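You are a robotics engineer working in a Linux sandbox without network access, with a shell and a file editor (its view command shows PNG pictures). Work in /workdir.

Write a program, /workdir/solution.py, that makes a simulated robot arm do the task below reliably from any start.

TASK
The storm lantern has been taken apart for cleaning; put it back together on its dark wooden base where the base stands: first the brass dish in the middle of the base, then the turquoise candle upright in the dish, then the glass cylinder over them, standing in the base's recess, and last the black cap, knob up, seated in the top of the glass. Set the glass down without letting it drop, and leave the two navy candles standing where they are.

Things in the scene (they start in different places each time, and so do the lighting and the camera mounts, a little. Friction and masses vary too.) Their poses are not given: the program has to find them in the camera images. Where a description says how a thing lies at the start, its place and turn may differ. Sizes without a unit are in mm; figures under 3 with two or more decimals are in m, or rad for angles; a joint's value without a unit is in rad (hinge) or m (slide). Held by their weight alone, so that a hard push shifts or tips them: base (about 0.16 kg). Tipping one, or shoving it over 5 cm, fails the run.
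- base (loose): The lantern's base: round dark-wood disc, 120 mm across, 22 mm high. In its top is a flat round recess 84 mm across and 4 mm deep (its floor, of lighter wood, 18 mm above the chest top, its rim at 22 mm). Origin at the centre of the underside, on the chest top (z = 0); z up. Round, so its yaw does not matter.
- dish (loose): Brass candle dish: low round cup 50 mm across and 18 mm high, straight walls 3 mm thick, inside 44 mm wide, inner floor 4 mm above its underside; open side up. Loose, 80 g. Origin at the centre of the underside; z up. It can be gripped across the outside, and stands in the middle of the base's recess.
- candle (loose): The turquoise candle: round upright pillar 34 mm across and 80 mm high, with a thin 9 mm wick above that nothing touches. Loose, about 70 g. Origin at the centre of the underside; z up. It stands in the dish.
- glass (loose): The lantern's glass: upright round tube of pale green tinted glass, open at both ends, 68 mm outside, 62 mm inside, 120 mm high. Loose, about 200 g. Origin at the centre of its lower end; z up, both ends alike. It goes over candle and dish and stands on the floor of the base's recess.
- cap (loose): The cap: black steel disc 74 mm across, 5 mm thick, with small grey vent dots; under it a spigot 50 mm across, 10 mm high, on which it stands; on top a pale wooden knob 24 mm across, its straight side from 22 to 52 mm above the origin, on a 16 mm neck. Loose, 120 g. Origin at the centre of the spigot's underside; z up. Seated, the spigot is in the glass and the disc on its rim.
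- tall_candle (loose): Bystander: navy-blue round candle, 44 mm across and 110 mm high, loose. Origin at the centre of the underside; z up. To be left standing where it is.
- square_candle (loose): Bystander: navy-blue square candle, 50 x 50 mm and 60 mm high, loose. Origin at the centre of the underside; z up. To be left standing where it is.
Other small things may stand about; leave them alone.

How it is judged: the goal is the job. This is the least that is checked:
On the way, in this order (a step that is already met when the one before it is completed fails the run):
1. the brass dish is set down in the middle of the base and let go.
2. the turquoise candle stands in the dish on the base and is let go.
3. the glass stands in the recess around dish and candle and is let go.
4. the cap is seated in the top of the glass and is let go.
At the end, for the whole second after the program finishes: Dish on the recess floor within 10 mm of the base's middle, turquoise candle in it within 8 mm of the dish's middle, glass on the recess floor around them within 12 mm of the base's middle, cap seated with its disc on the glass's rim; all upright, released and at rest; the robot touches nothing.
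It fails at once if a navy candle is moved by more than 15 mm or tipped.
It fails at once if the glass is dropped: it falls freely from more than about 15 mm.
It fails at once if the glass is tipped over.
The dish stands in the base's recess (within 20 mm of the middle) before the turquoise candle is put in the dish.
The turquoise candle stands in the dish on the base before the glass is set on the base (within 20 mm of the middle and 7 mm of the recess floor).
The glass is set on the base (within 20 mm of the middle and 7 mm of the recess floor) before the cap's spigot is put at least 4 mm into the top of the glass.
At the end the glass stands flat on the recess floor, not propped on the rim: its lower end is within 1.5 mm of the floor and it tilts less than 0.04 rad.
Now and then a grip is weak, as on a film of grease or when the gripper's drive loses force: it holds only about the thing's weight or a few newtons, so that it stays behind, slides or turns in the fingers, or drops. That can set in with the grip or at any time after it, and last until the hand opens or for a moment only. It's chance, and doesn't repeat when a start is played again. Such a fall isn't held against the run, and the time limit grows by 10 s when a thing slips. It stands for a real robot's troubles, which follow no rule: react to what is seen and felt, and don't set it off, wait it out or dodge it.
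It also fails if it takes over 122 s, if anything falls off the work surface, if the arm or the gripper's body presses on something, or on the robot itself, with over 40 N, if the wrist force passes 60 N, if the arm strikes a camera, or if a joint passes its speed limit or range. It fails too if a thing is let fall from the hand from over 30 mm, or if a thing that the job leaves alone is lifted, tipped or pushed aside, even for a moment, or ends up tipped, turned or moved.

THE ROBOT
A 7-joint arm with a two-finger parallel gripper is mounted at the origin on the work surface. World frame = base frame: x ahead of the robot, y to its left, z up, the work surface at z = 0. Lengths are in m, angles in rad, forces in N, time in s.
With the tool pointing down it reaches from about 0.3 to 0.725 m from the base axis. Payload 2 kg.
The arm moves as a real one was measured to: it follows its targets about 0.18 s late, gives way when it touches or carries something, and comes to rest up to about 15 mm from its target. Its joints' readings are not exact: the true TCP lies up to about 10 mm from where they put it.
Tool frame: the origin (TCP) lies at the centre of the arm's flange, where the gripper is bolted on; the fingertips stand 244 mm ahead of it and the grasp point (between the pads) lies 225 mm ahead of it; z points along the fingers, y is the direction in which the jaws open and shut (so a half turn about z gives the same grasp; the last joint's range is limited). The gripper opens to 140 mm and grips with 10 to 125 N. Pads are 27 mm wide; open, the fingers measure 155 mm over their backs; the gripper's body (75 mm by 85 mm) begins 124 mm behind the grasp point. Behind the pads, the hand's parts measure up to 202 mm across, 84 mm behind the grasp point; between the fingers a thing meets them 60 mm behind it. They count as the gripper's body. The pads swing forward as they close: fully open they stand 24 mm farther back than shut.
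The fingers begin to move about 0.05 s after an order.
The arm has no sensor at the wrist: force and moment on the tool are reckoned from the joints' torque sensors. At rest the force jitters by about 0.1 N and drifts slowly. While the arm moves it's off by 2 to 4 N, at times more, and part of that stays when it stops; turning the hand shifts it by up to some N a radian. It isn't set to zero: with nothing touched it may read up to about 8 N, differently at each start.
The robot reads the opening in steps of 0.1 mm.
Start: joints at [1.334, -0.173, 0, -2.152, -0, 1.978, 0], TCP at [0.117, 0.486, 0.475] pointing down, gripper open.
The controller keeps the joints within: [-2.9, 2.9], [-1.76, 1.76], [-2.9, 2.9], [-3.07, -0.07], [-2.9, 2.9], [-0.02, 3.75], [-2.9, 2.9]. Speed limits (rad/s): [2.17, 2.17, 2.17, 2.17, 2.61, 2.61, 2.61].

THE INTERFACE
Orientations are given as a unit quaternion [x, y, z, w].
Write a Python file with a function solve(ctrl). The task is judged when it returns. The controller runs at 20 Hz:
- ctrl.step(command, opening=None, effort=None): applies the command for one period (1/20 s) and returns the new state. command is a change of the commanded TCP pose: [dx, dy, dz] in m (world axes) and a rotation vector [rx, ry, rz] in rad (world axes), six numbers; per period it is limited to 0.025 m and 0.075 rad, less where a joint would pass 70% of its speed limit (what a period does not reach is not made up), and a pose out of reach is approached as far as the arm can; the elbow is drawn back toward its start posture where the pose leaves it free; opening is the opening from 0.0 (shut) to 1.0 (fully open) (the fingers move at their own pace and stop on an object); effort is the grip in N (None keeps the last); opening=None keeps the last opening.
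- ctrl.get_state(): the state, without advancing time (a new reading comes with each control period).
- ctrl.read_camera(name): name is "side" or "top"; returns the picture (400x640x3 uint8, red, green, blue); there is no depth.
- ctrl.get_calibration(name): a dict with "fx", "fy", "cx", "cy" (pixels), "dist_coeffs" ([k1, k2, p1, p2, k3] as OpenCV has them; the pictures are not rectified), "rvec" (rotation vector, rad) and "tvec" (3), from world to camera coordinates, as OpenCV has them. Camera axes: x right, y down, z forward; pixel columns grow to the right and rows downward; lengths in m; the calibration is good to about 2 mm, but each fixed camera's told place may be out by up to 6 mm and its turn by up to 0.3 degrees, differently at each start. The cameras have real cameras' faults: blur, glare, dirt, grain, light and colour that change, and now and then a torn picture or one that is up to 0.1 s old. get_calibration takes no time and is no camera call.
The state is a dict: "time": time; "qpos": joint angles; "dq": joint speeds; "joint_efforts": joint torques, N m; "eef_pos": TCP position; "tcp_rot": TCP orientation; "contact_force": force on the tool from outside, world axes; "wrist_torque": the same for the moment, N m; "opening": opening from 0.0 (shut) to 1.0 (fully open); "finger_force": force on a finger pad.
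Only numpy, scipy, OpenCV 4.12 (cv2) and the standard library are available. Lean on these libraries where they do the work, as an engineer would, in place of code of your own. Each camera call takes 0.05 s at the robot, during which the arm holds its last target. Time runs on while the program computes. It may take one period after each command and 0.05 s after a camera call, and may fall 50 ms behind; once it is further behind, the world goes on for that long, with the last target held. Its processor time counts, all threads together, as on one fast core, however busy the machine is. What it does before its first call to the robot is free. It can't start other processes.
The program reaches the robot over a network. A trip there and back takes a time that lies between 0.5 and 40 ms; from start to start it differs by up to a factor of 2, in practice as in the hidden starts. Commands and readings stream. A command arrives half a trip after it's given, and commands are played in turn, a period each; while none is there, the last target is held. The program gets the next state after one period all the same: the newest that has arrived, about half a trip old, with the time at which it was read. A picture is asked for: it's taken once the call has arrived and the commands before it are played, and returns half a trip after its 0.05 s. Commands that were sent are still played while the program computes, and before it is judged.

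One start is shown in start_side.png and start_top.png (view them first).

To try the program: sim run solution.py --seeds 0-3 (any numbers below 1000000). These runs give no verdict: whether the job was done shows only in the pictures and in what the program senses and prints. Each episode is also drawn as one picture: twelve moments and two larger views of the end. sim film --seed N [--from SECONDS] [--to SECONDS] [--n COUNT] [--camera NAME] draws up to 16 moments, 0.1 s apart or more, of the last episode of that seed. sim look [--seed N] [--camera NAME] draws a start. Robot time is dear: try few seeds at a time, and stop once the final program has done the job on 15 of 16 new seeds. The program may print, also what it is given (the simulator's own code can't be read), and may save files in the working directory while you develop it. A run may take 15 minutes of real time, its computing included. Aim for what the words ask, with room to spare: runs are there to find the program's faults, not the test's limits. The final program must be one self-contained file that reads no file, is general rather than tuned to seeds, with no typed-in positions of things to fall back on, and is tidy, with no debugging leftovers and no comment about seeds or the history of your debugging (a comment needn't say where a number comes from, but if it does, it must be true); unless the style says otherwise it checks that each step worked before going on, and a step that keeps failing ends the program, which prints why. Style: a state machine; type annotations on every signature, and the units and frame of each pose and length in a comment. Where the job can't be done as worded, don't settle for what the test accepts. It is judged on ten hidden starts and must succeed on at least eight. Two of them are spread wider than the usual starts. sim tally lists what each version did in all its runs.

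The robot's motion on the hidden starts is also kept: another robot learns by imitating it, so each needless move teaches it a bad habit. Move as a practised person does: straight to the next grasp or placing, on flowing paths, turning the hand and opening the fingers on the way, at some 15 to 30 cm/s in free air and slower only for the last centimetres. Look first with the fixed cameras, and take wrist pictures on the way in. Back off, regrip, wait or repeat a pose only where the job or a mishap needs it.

View /workdir/start_side.png

View /workdir/start_top.png

```bash
cd /workdir; ls -la; sim --help; sim run --help; sim look --help; sim film --help; nproc; python3 -V
```

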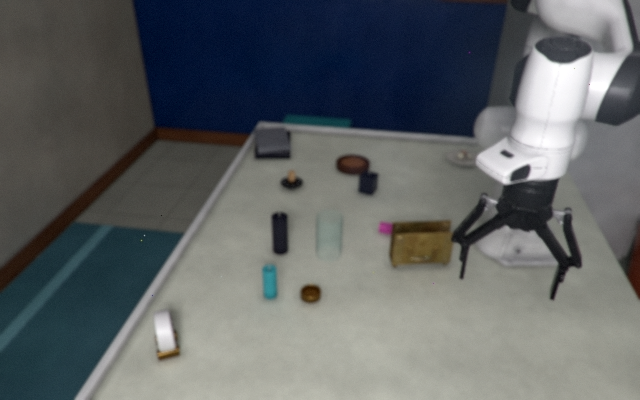

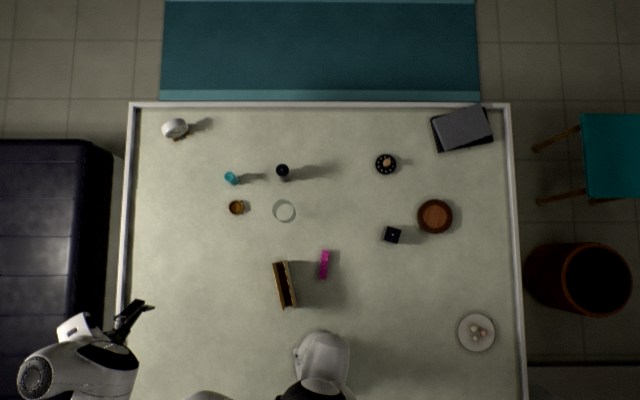

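```text
total 652
drwxr-xr-x  3 agent agent   4096 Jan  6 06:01 .
drwxr-xr-x 23 root  root    4096 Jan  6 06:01 ..
drwxr-xr-x  2 agent agent   4096 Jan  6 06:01 pics
-rw-r--r--  1 agent agent 339049 Jan  1  1970 start_side.png
-rw-r--r--  1 agent agent 314833 Jan  1  1970 start_top.png
usage: sim [-h] {run,look,film,tally} ...

positional arguments:
  {run,look,film,tally}

options:
  -h, --help            show this help message and exit
usage: sim run [-h] [--seeds SEEDS] [--film] program

positional arguments:
  program

options:
  -h, --help     show this help message and exit
  --seeds SEEDS
  --film
usage: sim look [-h] [--seed SEED] [--camera CAMERA]

options:
  -h, --help       show this help message and exit
  --seed SEED
  --camera CAMERA
usage: sim film [-h] [--seed SEED] [--from START] [--to STOP] [--n N]
                [--camera CAMERA]

options:
  -h, --help       show this help message and exit
  --seed SEED
  --from START
  --to STOP
  --n N
  --camera CAMERA
4
Python 3.13.15
```

```bash
cd /workdir; for s in 1 2 3; do sim look --seed $s; done; ls pics; sim tally; sim look --seed 1 --camera wrist
cat > probe.py <<'E'
import numpy as np, cv2, pickle, time
def solve(ctrl):
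    d={}
    for n in ("side","top"):
        d[n]=[ctrl.read_camera(n) for i in range(6)]
        d[n+"_cal"]=ctrl.get_calibration(n)
        print(d[n+"_cal"])
    d['st']=ctrl.get_state()
    print(d['st'])
    try: print(ctrl.get_calibration('wrist'))
    except Exception as e: print(e)
    import os
    os.makedirs('data',exist_ok=True)
    k=len(os.listdir('data'))
    pickle.dump(d,open(f"data/s{int(abs(d['top_cal']['tvec'][0])*1e6)}.pkl",'wb'))
E
time sim run probe.py --seeds 0-1; ls data
```

```text
picture: /workdir/pics/look_1.png
picture: /workdir/pics/look_2.png
picture: /workdir/pics/look_3.png
look_1.png
look_2.png
look_3.png
no runs yet
seed 0: ran (2.31 s)
  peaks (forces smoothed over 0.04 s; joint_speed as a share of its limit): {'wrist_N': 0.04, 'joint_speed': 0.0}
  printed:
    {'fx': 507.1111111111111, 'fy': 507.1111111111111, 'cx': 324.72222222222223, 'cy': 212.83333333333334, 'dist_coeffs': array([-0.0007,  0.    ,  0.    ,  0.    ,  0.    ]), 'rvec': array([ 0.24405011, -2.68822432,  1.47093763]), 'tvec': array([0.49507369, 0.08955904, 1.37271233])}
    {'fx': 391.65, 'fy': 391.16, 'cx': 327.07, 'cy': 201.83, 'dist_coeffs': array([-0.05285,  0.06207,  0.00023,  0.00036, -0.02104]), 'rvec': array([ 2.15074014, -2.1663764 ,  0.13544423]), 'tvec': array([-0.01514128,  0.50601803,  1.27693776])}
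    {'time': 0.9917, 'qpos': array([ 1.33400677e+00, -1.74127617e-01,  1.05704299e-05, -2.15067613e+00,
           -9.16184522e-07,  1.97810888e+00,  9.52325112e-06]), 'dq': array([ 1.43304667e-03, -2.04471146e-03, -3.81627183e-05, -1.18546813e-03,
            1.46573611e-04,  2.09773438e-04, -1.71764681e-03]), 'joint_efforts': array([ 9.55222776e-01, -2.72499406e+01,  7.27103346e-01,  2.47836336e+01,
            1.14823407e+00,  2.26506201e+00,  9.08433841e-03]), 'eef_pos': array([0.11729973, 0.48610525, 0.47591879]), 'tcp_rot': array([ 7.85678374e-01,  6.18634694e-01,  6.13796755e-04, -4.81605265e-04]), 'contact_force': array([ 2.17007382,  1.85855907, -3.85271085]), 'wrist_torque': array([ 0.21655999, -0.54718483, -0.13734568]), 'finger_force': 0.0, 'opening': 1.0}
    cameras: side, top
seed 1: ran (2.29 s)
  peaks (forces smoothed over 0.04 s; joint_speed as a share of its limit): {'wrist_N': 0.04, 'joint_speed': 0.0}
  printed:
    {'fx': 507.1111111111111, 'fy': 507.1111111111111, 'cx': 324.72222222222223, 'cy': 212.83333333333334, 'dist_coeffs': array([-0.0007,  0.    ,  0.    ,  0.    ,  0.    ]), 'rvec': array([ 0.18226949, -2.68165186,  1.45349009]), 'tvec': array([0.49650822, 0.06575923, 1.39505272])}
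    {'fx': 391.65, 'fy': 391.16, 'cx': 327.07, 'cy': 201.83, 'dist_coeffs': array([-0.05285,  0.06207,  0.00023,  0.00036, -0.02104]), 'rvec': array([ 2.13107839, -2.17532854,  0.13899251]), 'tvec': array([0.00491968, 0.49934201, 1.29735347])}
    {'time': 0.975, 'qpos': array([ 1.33402973e+00, -1.74135162e-01, -2.86991192e-05, -2.15065806e+00,
           -6.64298699e-06,  1.97810446e+00,  1.19835402e-05]), 'dq': array([-6.82826831e-04,  7.57210732e-05, -3.04626194e-04, -8.20836466e-04,
           -6.66221226e-04, -1.68940727e-04, -5.49091938e-04]), 'joint_efforts': array([  0.29190462, -25.53521502,   0.11762287,  24.8766939 ,
             0.63596139,   3.09299581,   0.02898091]), 'eef_pos': array([0.11730907, 0.48610479, 0.47593073]), 'tcp_rot': array([ 7.85683289e-01,  6.18628438e-01,  6.21647074e-04, -4.88762269e-04]), 'contact_force': array([-0.36936481, -3.16232995, -1.12857667]), 'wrist_torque': array([-0.15875651,  0.05015445, -0.09423348]), 'finger_force': 0.0, 'opening': 1.0}
    cameras: side, top
2 run
s15141.pkl
s4919.pkl
refused: cameras: side, top

real	0m12.793s
user	0m0.034s
sys	0m0.012s
```

View /workdir/pics/look_1.png

View /workdir/pics/look_2.png

View /workdir/pics/look_3.png

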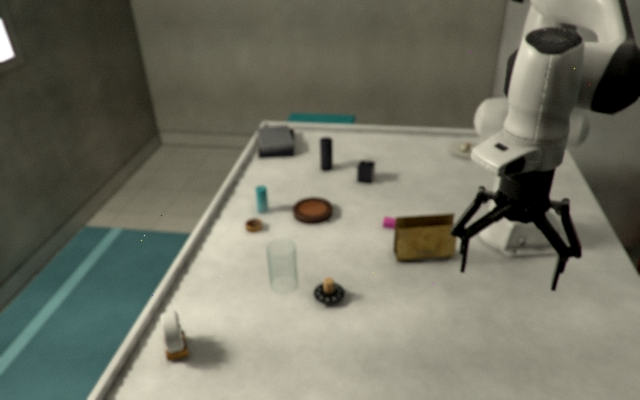

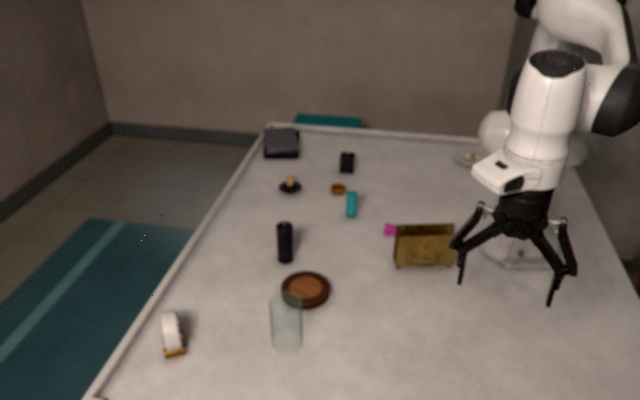

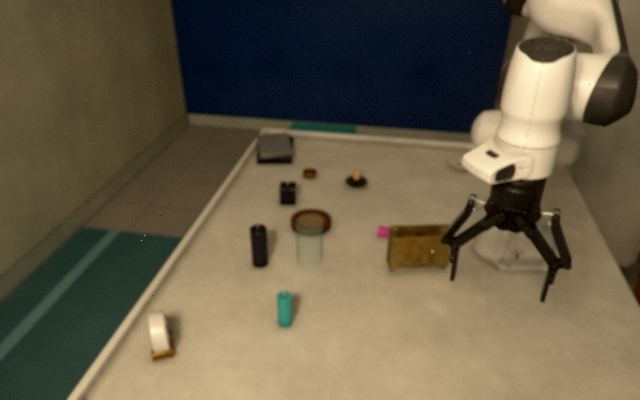

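```bash
cd /workdir; rm data/*; cat > probe.py <<'E'
import numpy as np, cv2, pickle, time, os
def solve(ctrl):
    d={}
    for n in ("side","top"):
        d[n]=[ctrl.read_camera(n) for i in range(3)]
        d[n+"_cal"]=ctrl.get_calibration(n)
    d['st']=ctrl.get_state()
    f=f"data/s{int(abs(d['top_cal']['tvec'][0])*1e6)}.pkl"
    print(f)
    pickle.dump(d,open(f,'wb'))
E
sim run probe.py --seeds 0-23 > log.txt; python3 - <<'E'
import re,os
t=open('log.txt').read()
for s,f in re.findall(r'seed (\d+): ran.*?(data/s\d+.pkl)',t,re.S): os.rename(f,f'data/{int(s):03d}.pkl')
E
ls data
cat > mont.py <<'E'
import pickle,cv2,numpy as np,glob
fs=sorted(glob.glob('data/0*.pkl'))
for k in range(2):
  T=[];S=[]
  for f in fs[12*k:12*k+12]:
    d=pickle.load(open(f,'rb'))
    T.append(cv2.resize(np.median(d['top'],0).astype(np.uint8)[90:330,140:520],None,fx=1.5,fy=1.5,interpolation=cv2.INTER_CUBIC))
    S.append(cv2.resize(np.median(d['side'],0).astype(np.uint8)[120:380,180:460],None,fx=1.5,fy=1.5,interpolation=cv2.INTER_CUBIC))
  cv2.imwrite(f'pics/mt{k}.png',np.vstack([np.hstack(T[i*3:i*3+3]) for i in range(4)])[...,::-1])
  cv2.imwrite(f'pics/ms{k}.png',np.vstack([np.hstack(S[i*4:i*4+4]) for i in range(3)])[...,::-1])
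E
python3 mont.py
```

View /workdir/pics/mt0.png

View /workdir/pics/ms0.png

View /workdir/pics/mt1.png

View /workdir/pics/ms1.png

```text
000.pkl
001.pkl
002.pkl
003.pkl
004.pkl
005.pkl
006.pkl
007.pkl
008.pkl
009.pkl
010.pkl
011.pkl
012.pkl
013.pkl
014.pkl
015.pkl
016.pkl
017.pkl
018.pkl
019.pkl
020.pkl
021.pkl
022.pkl
023.pkl
```

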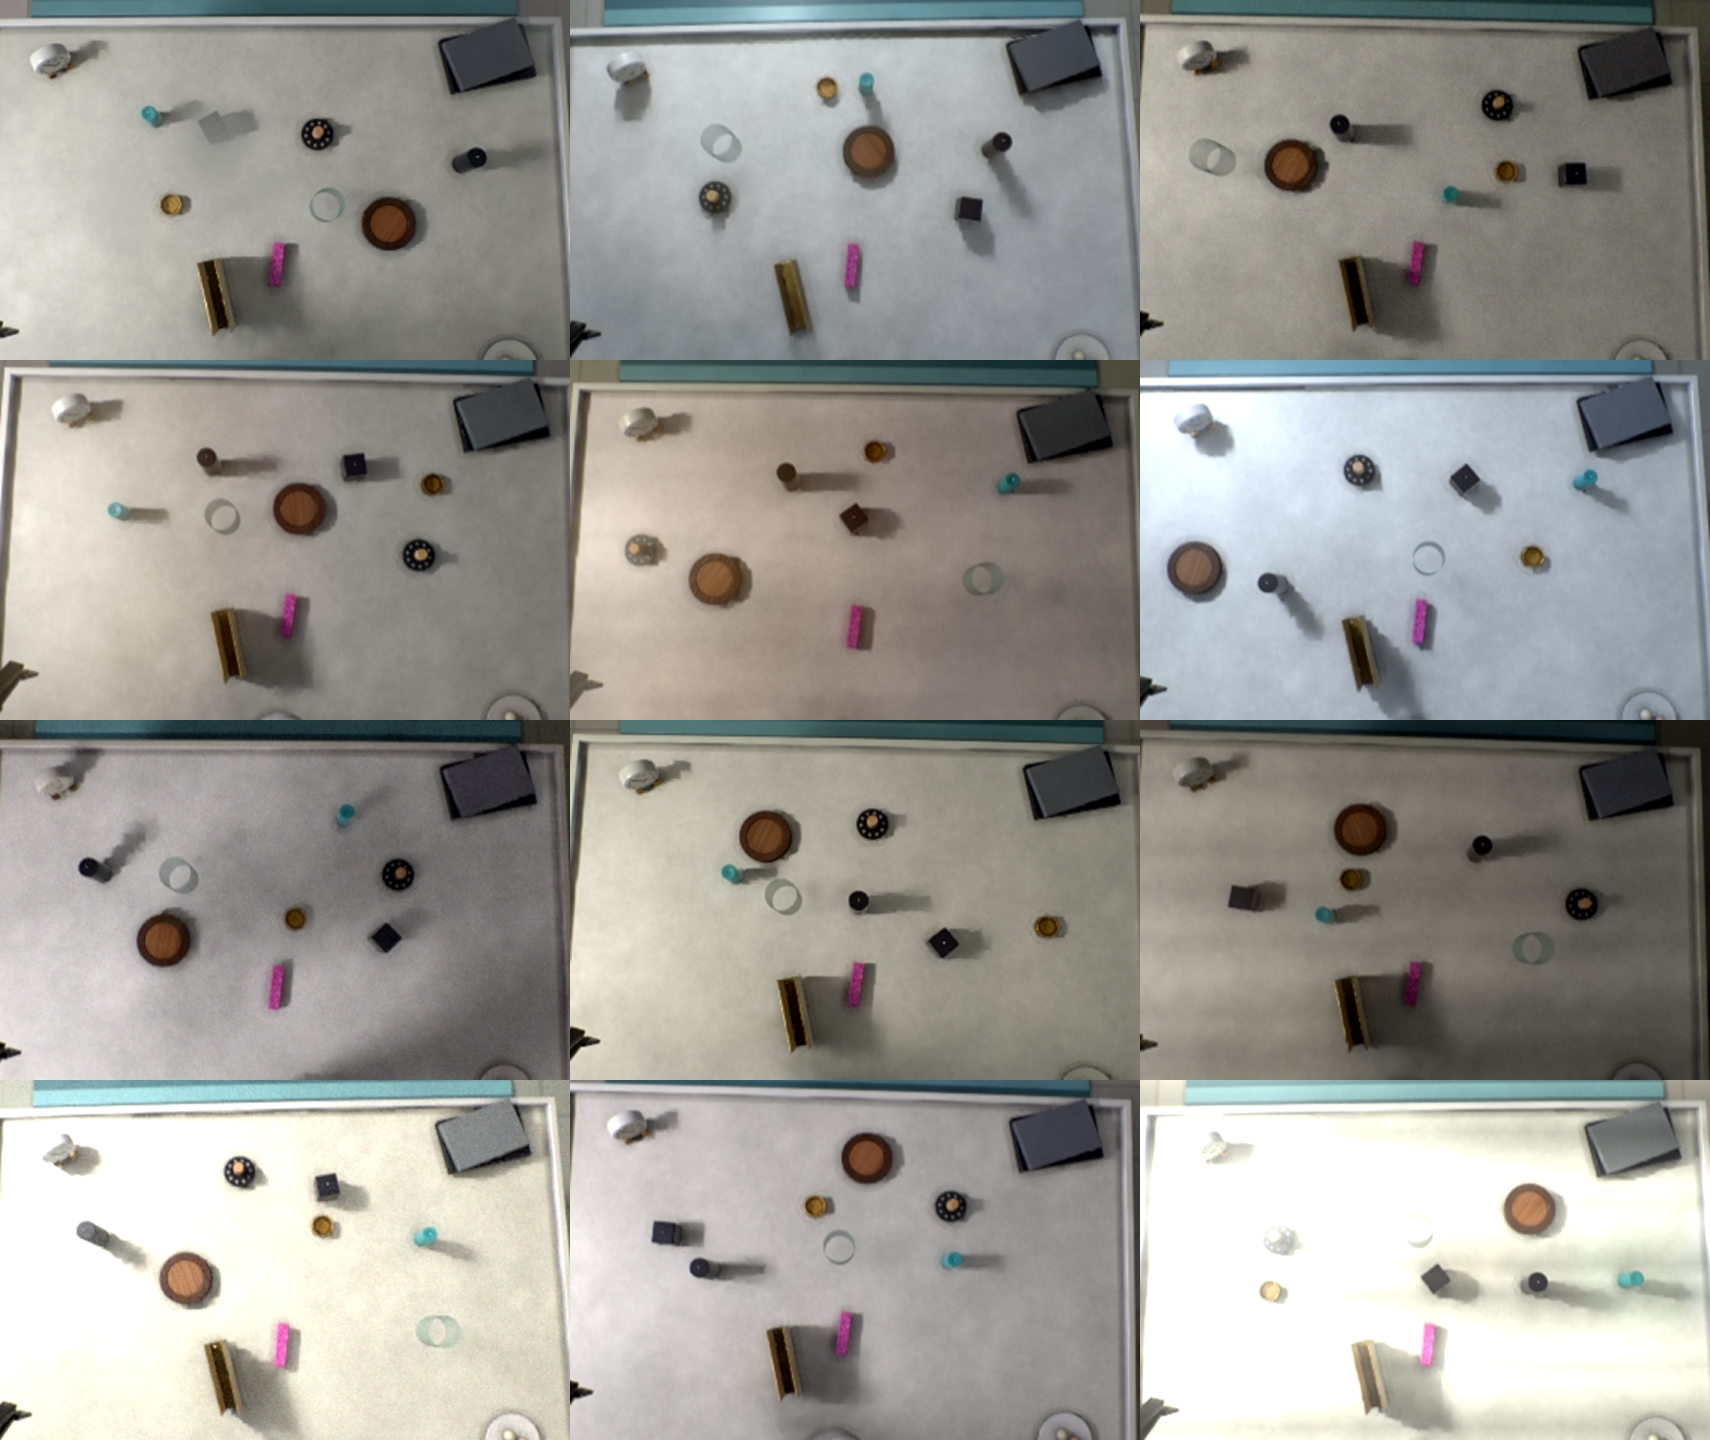

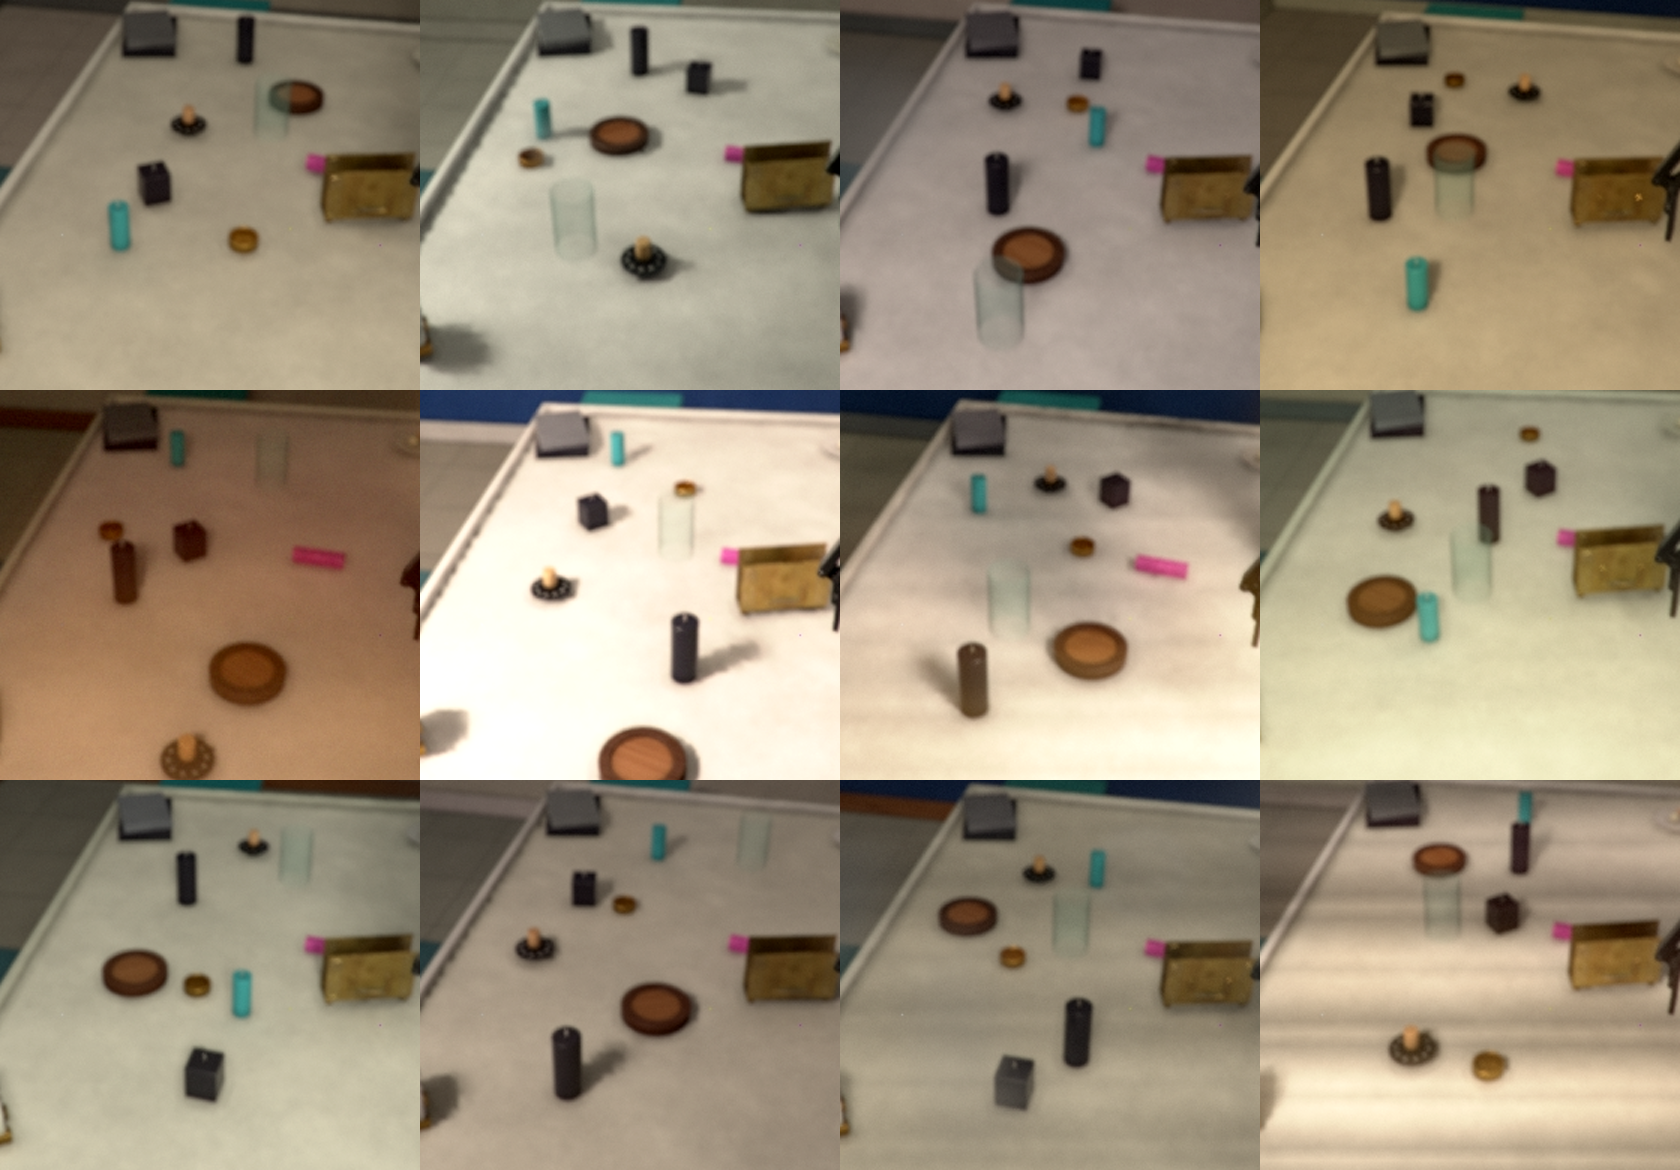

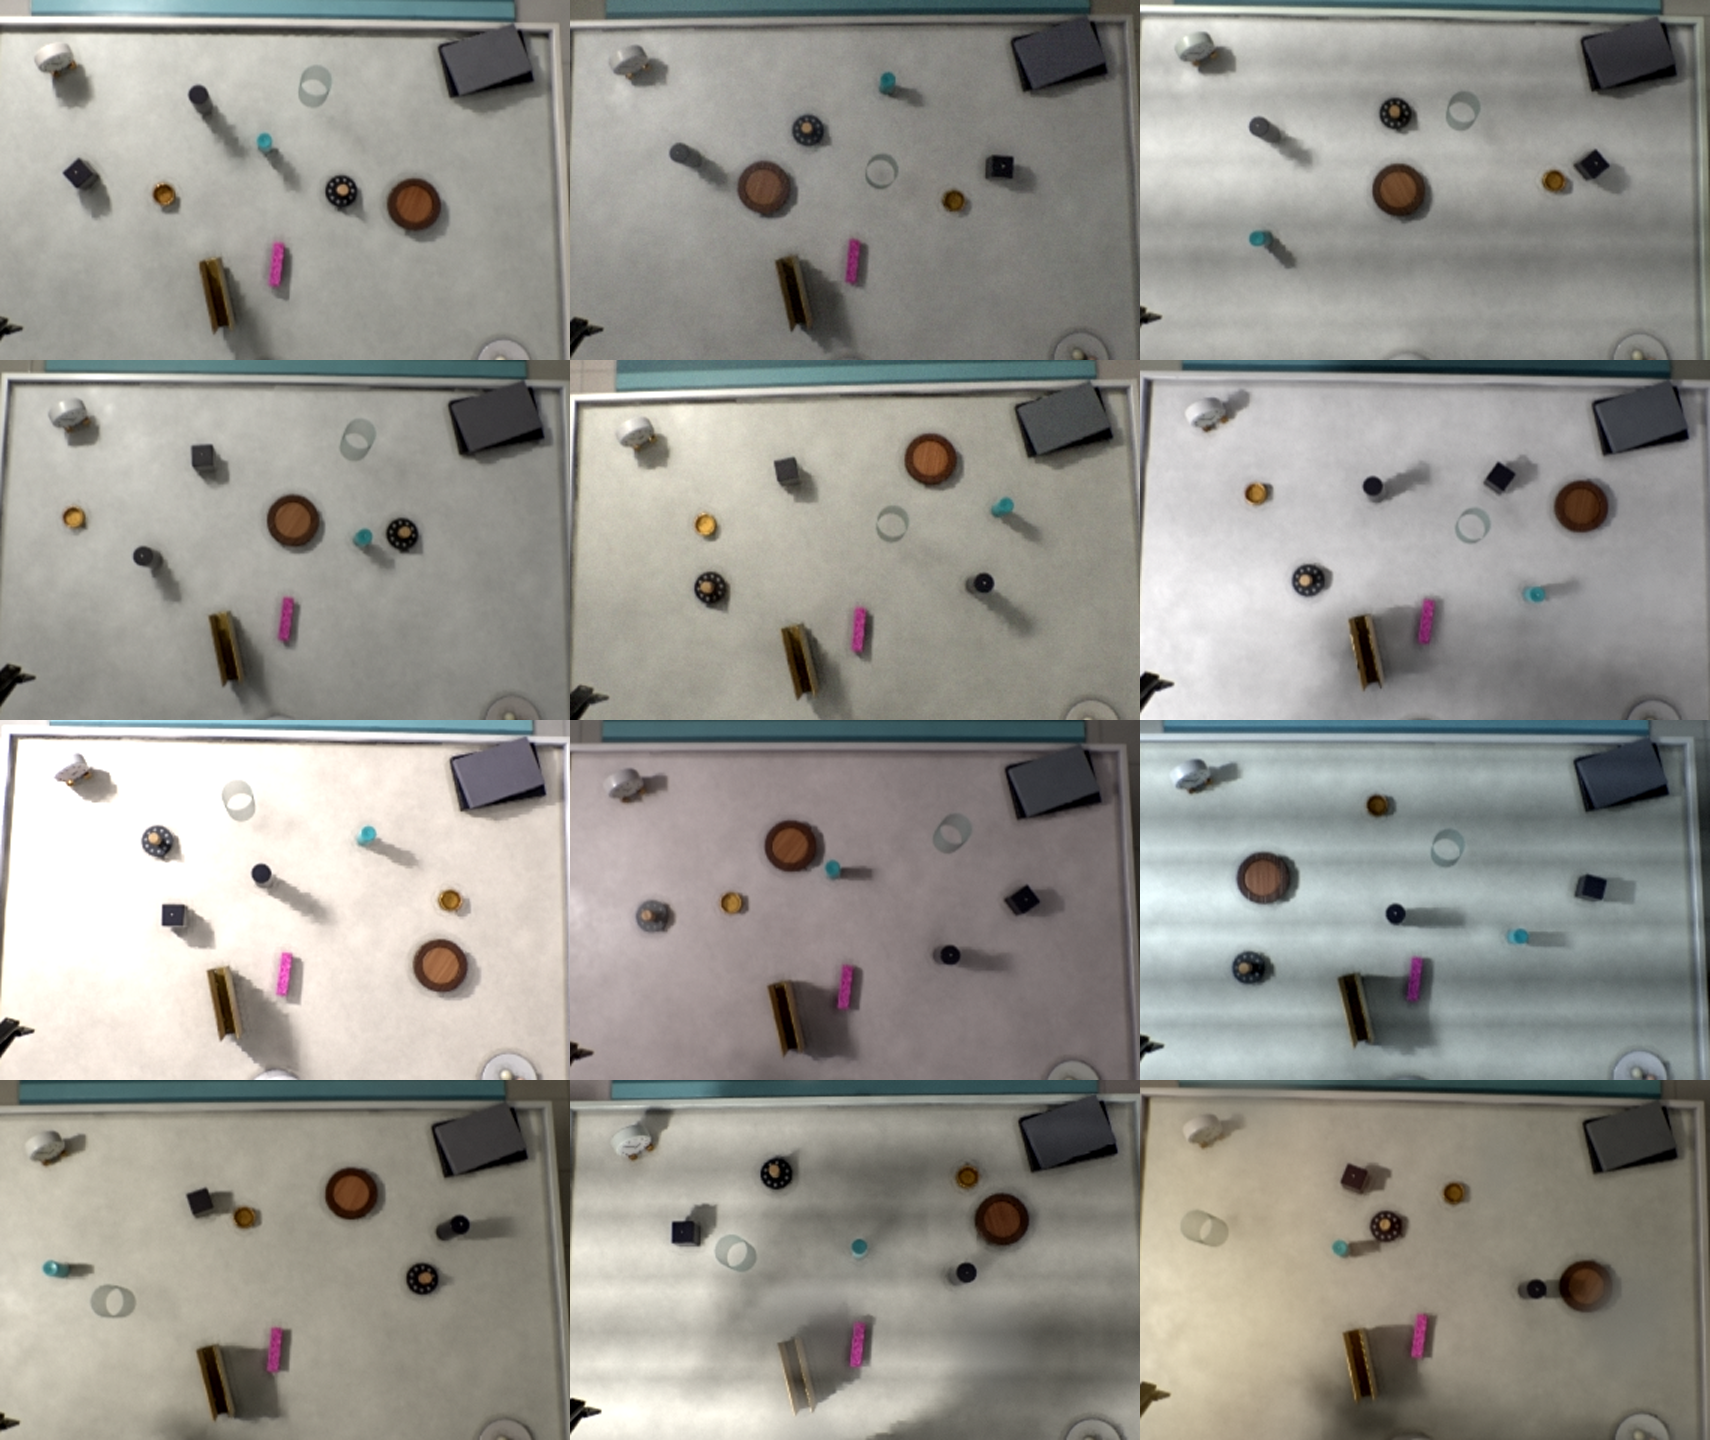

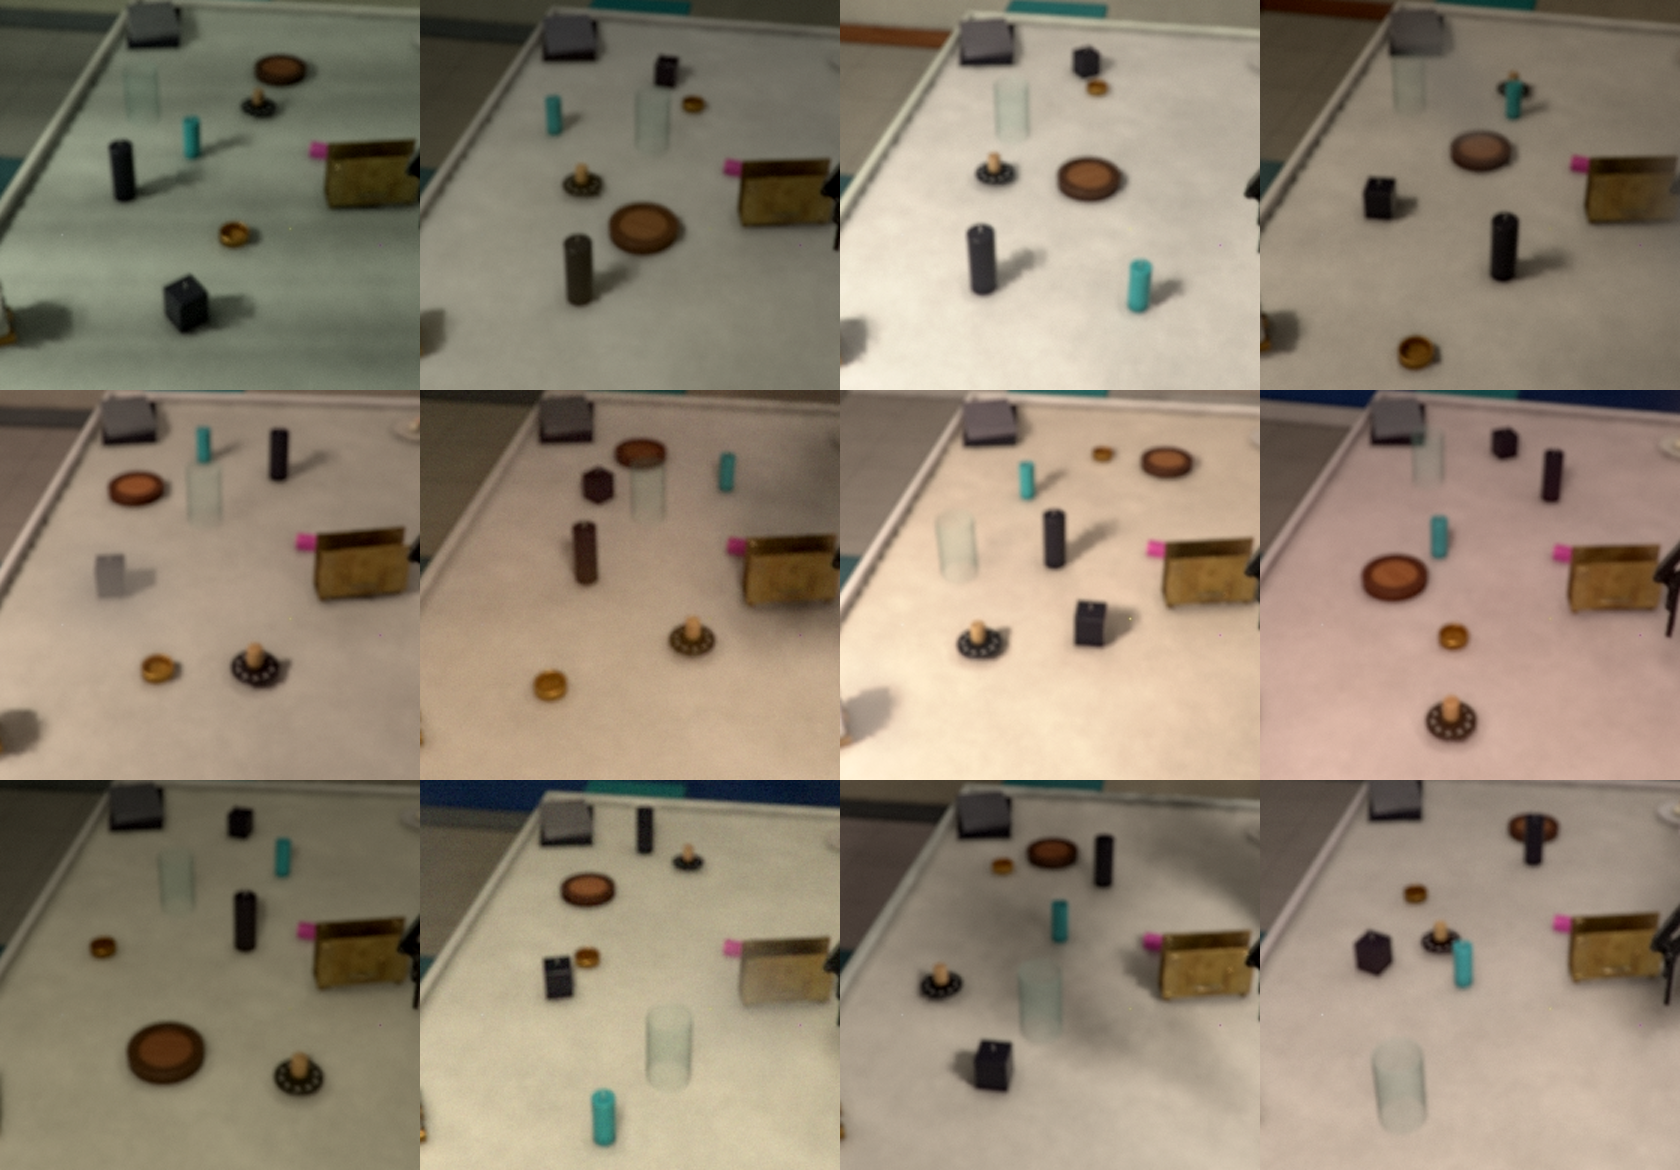

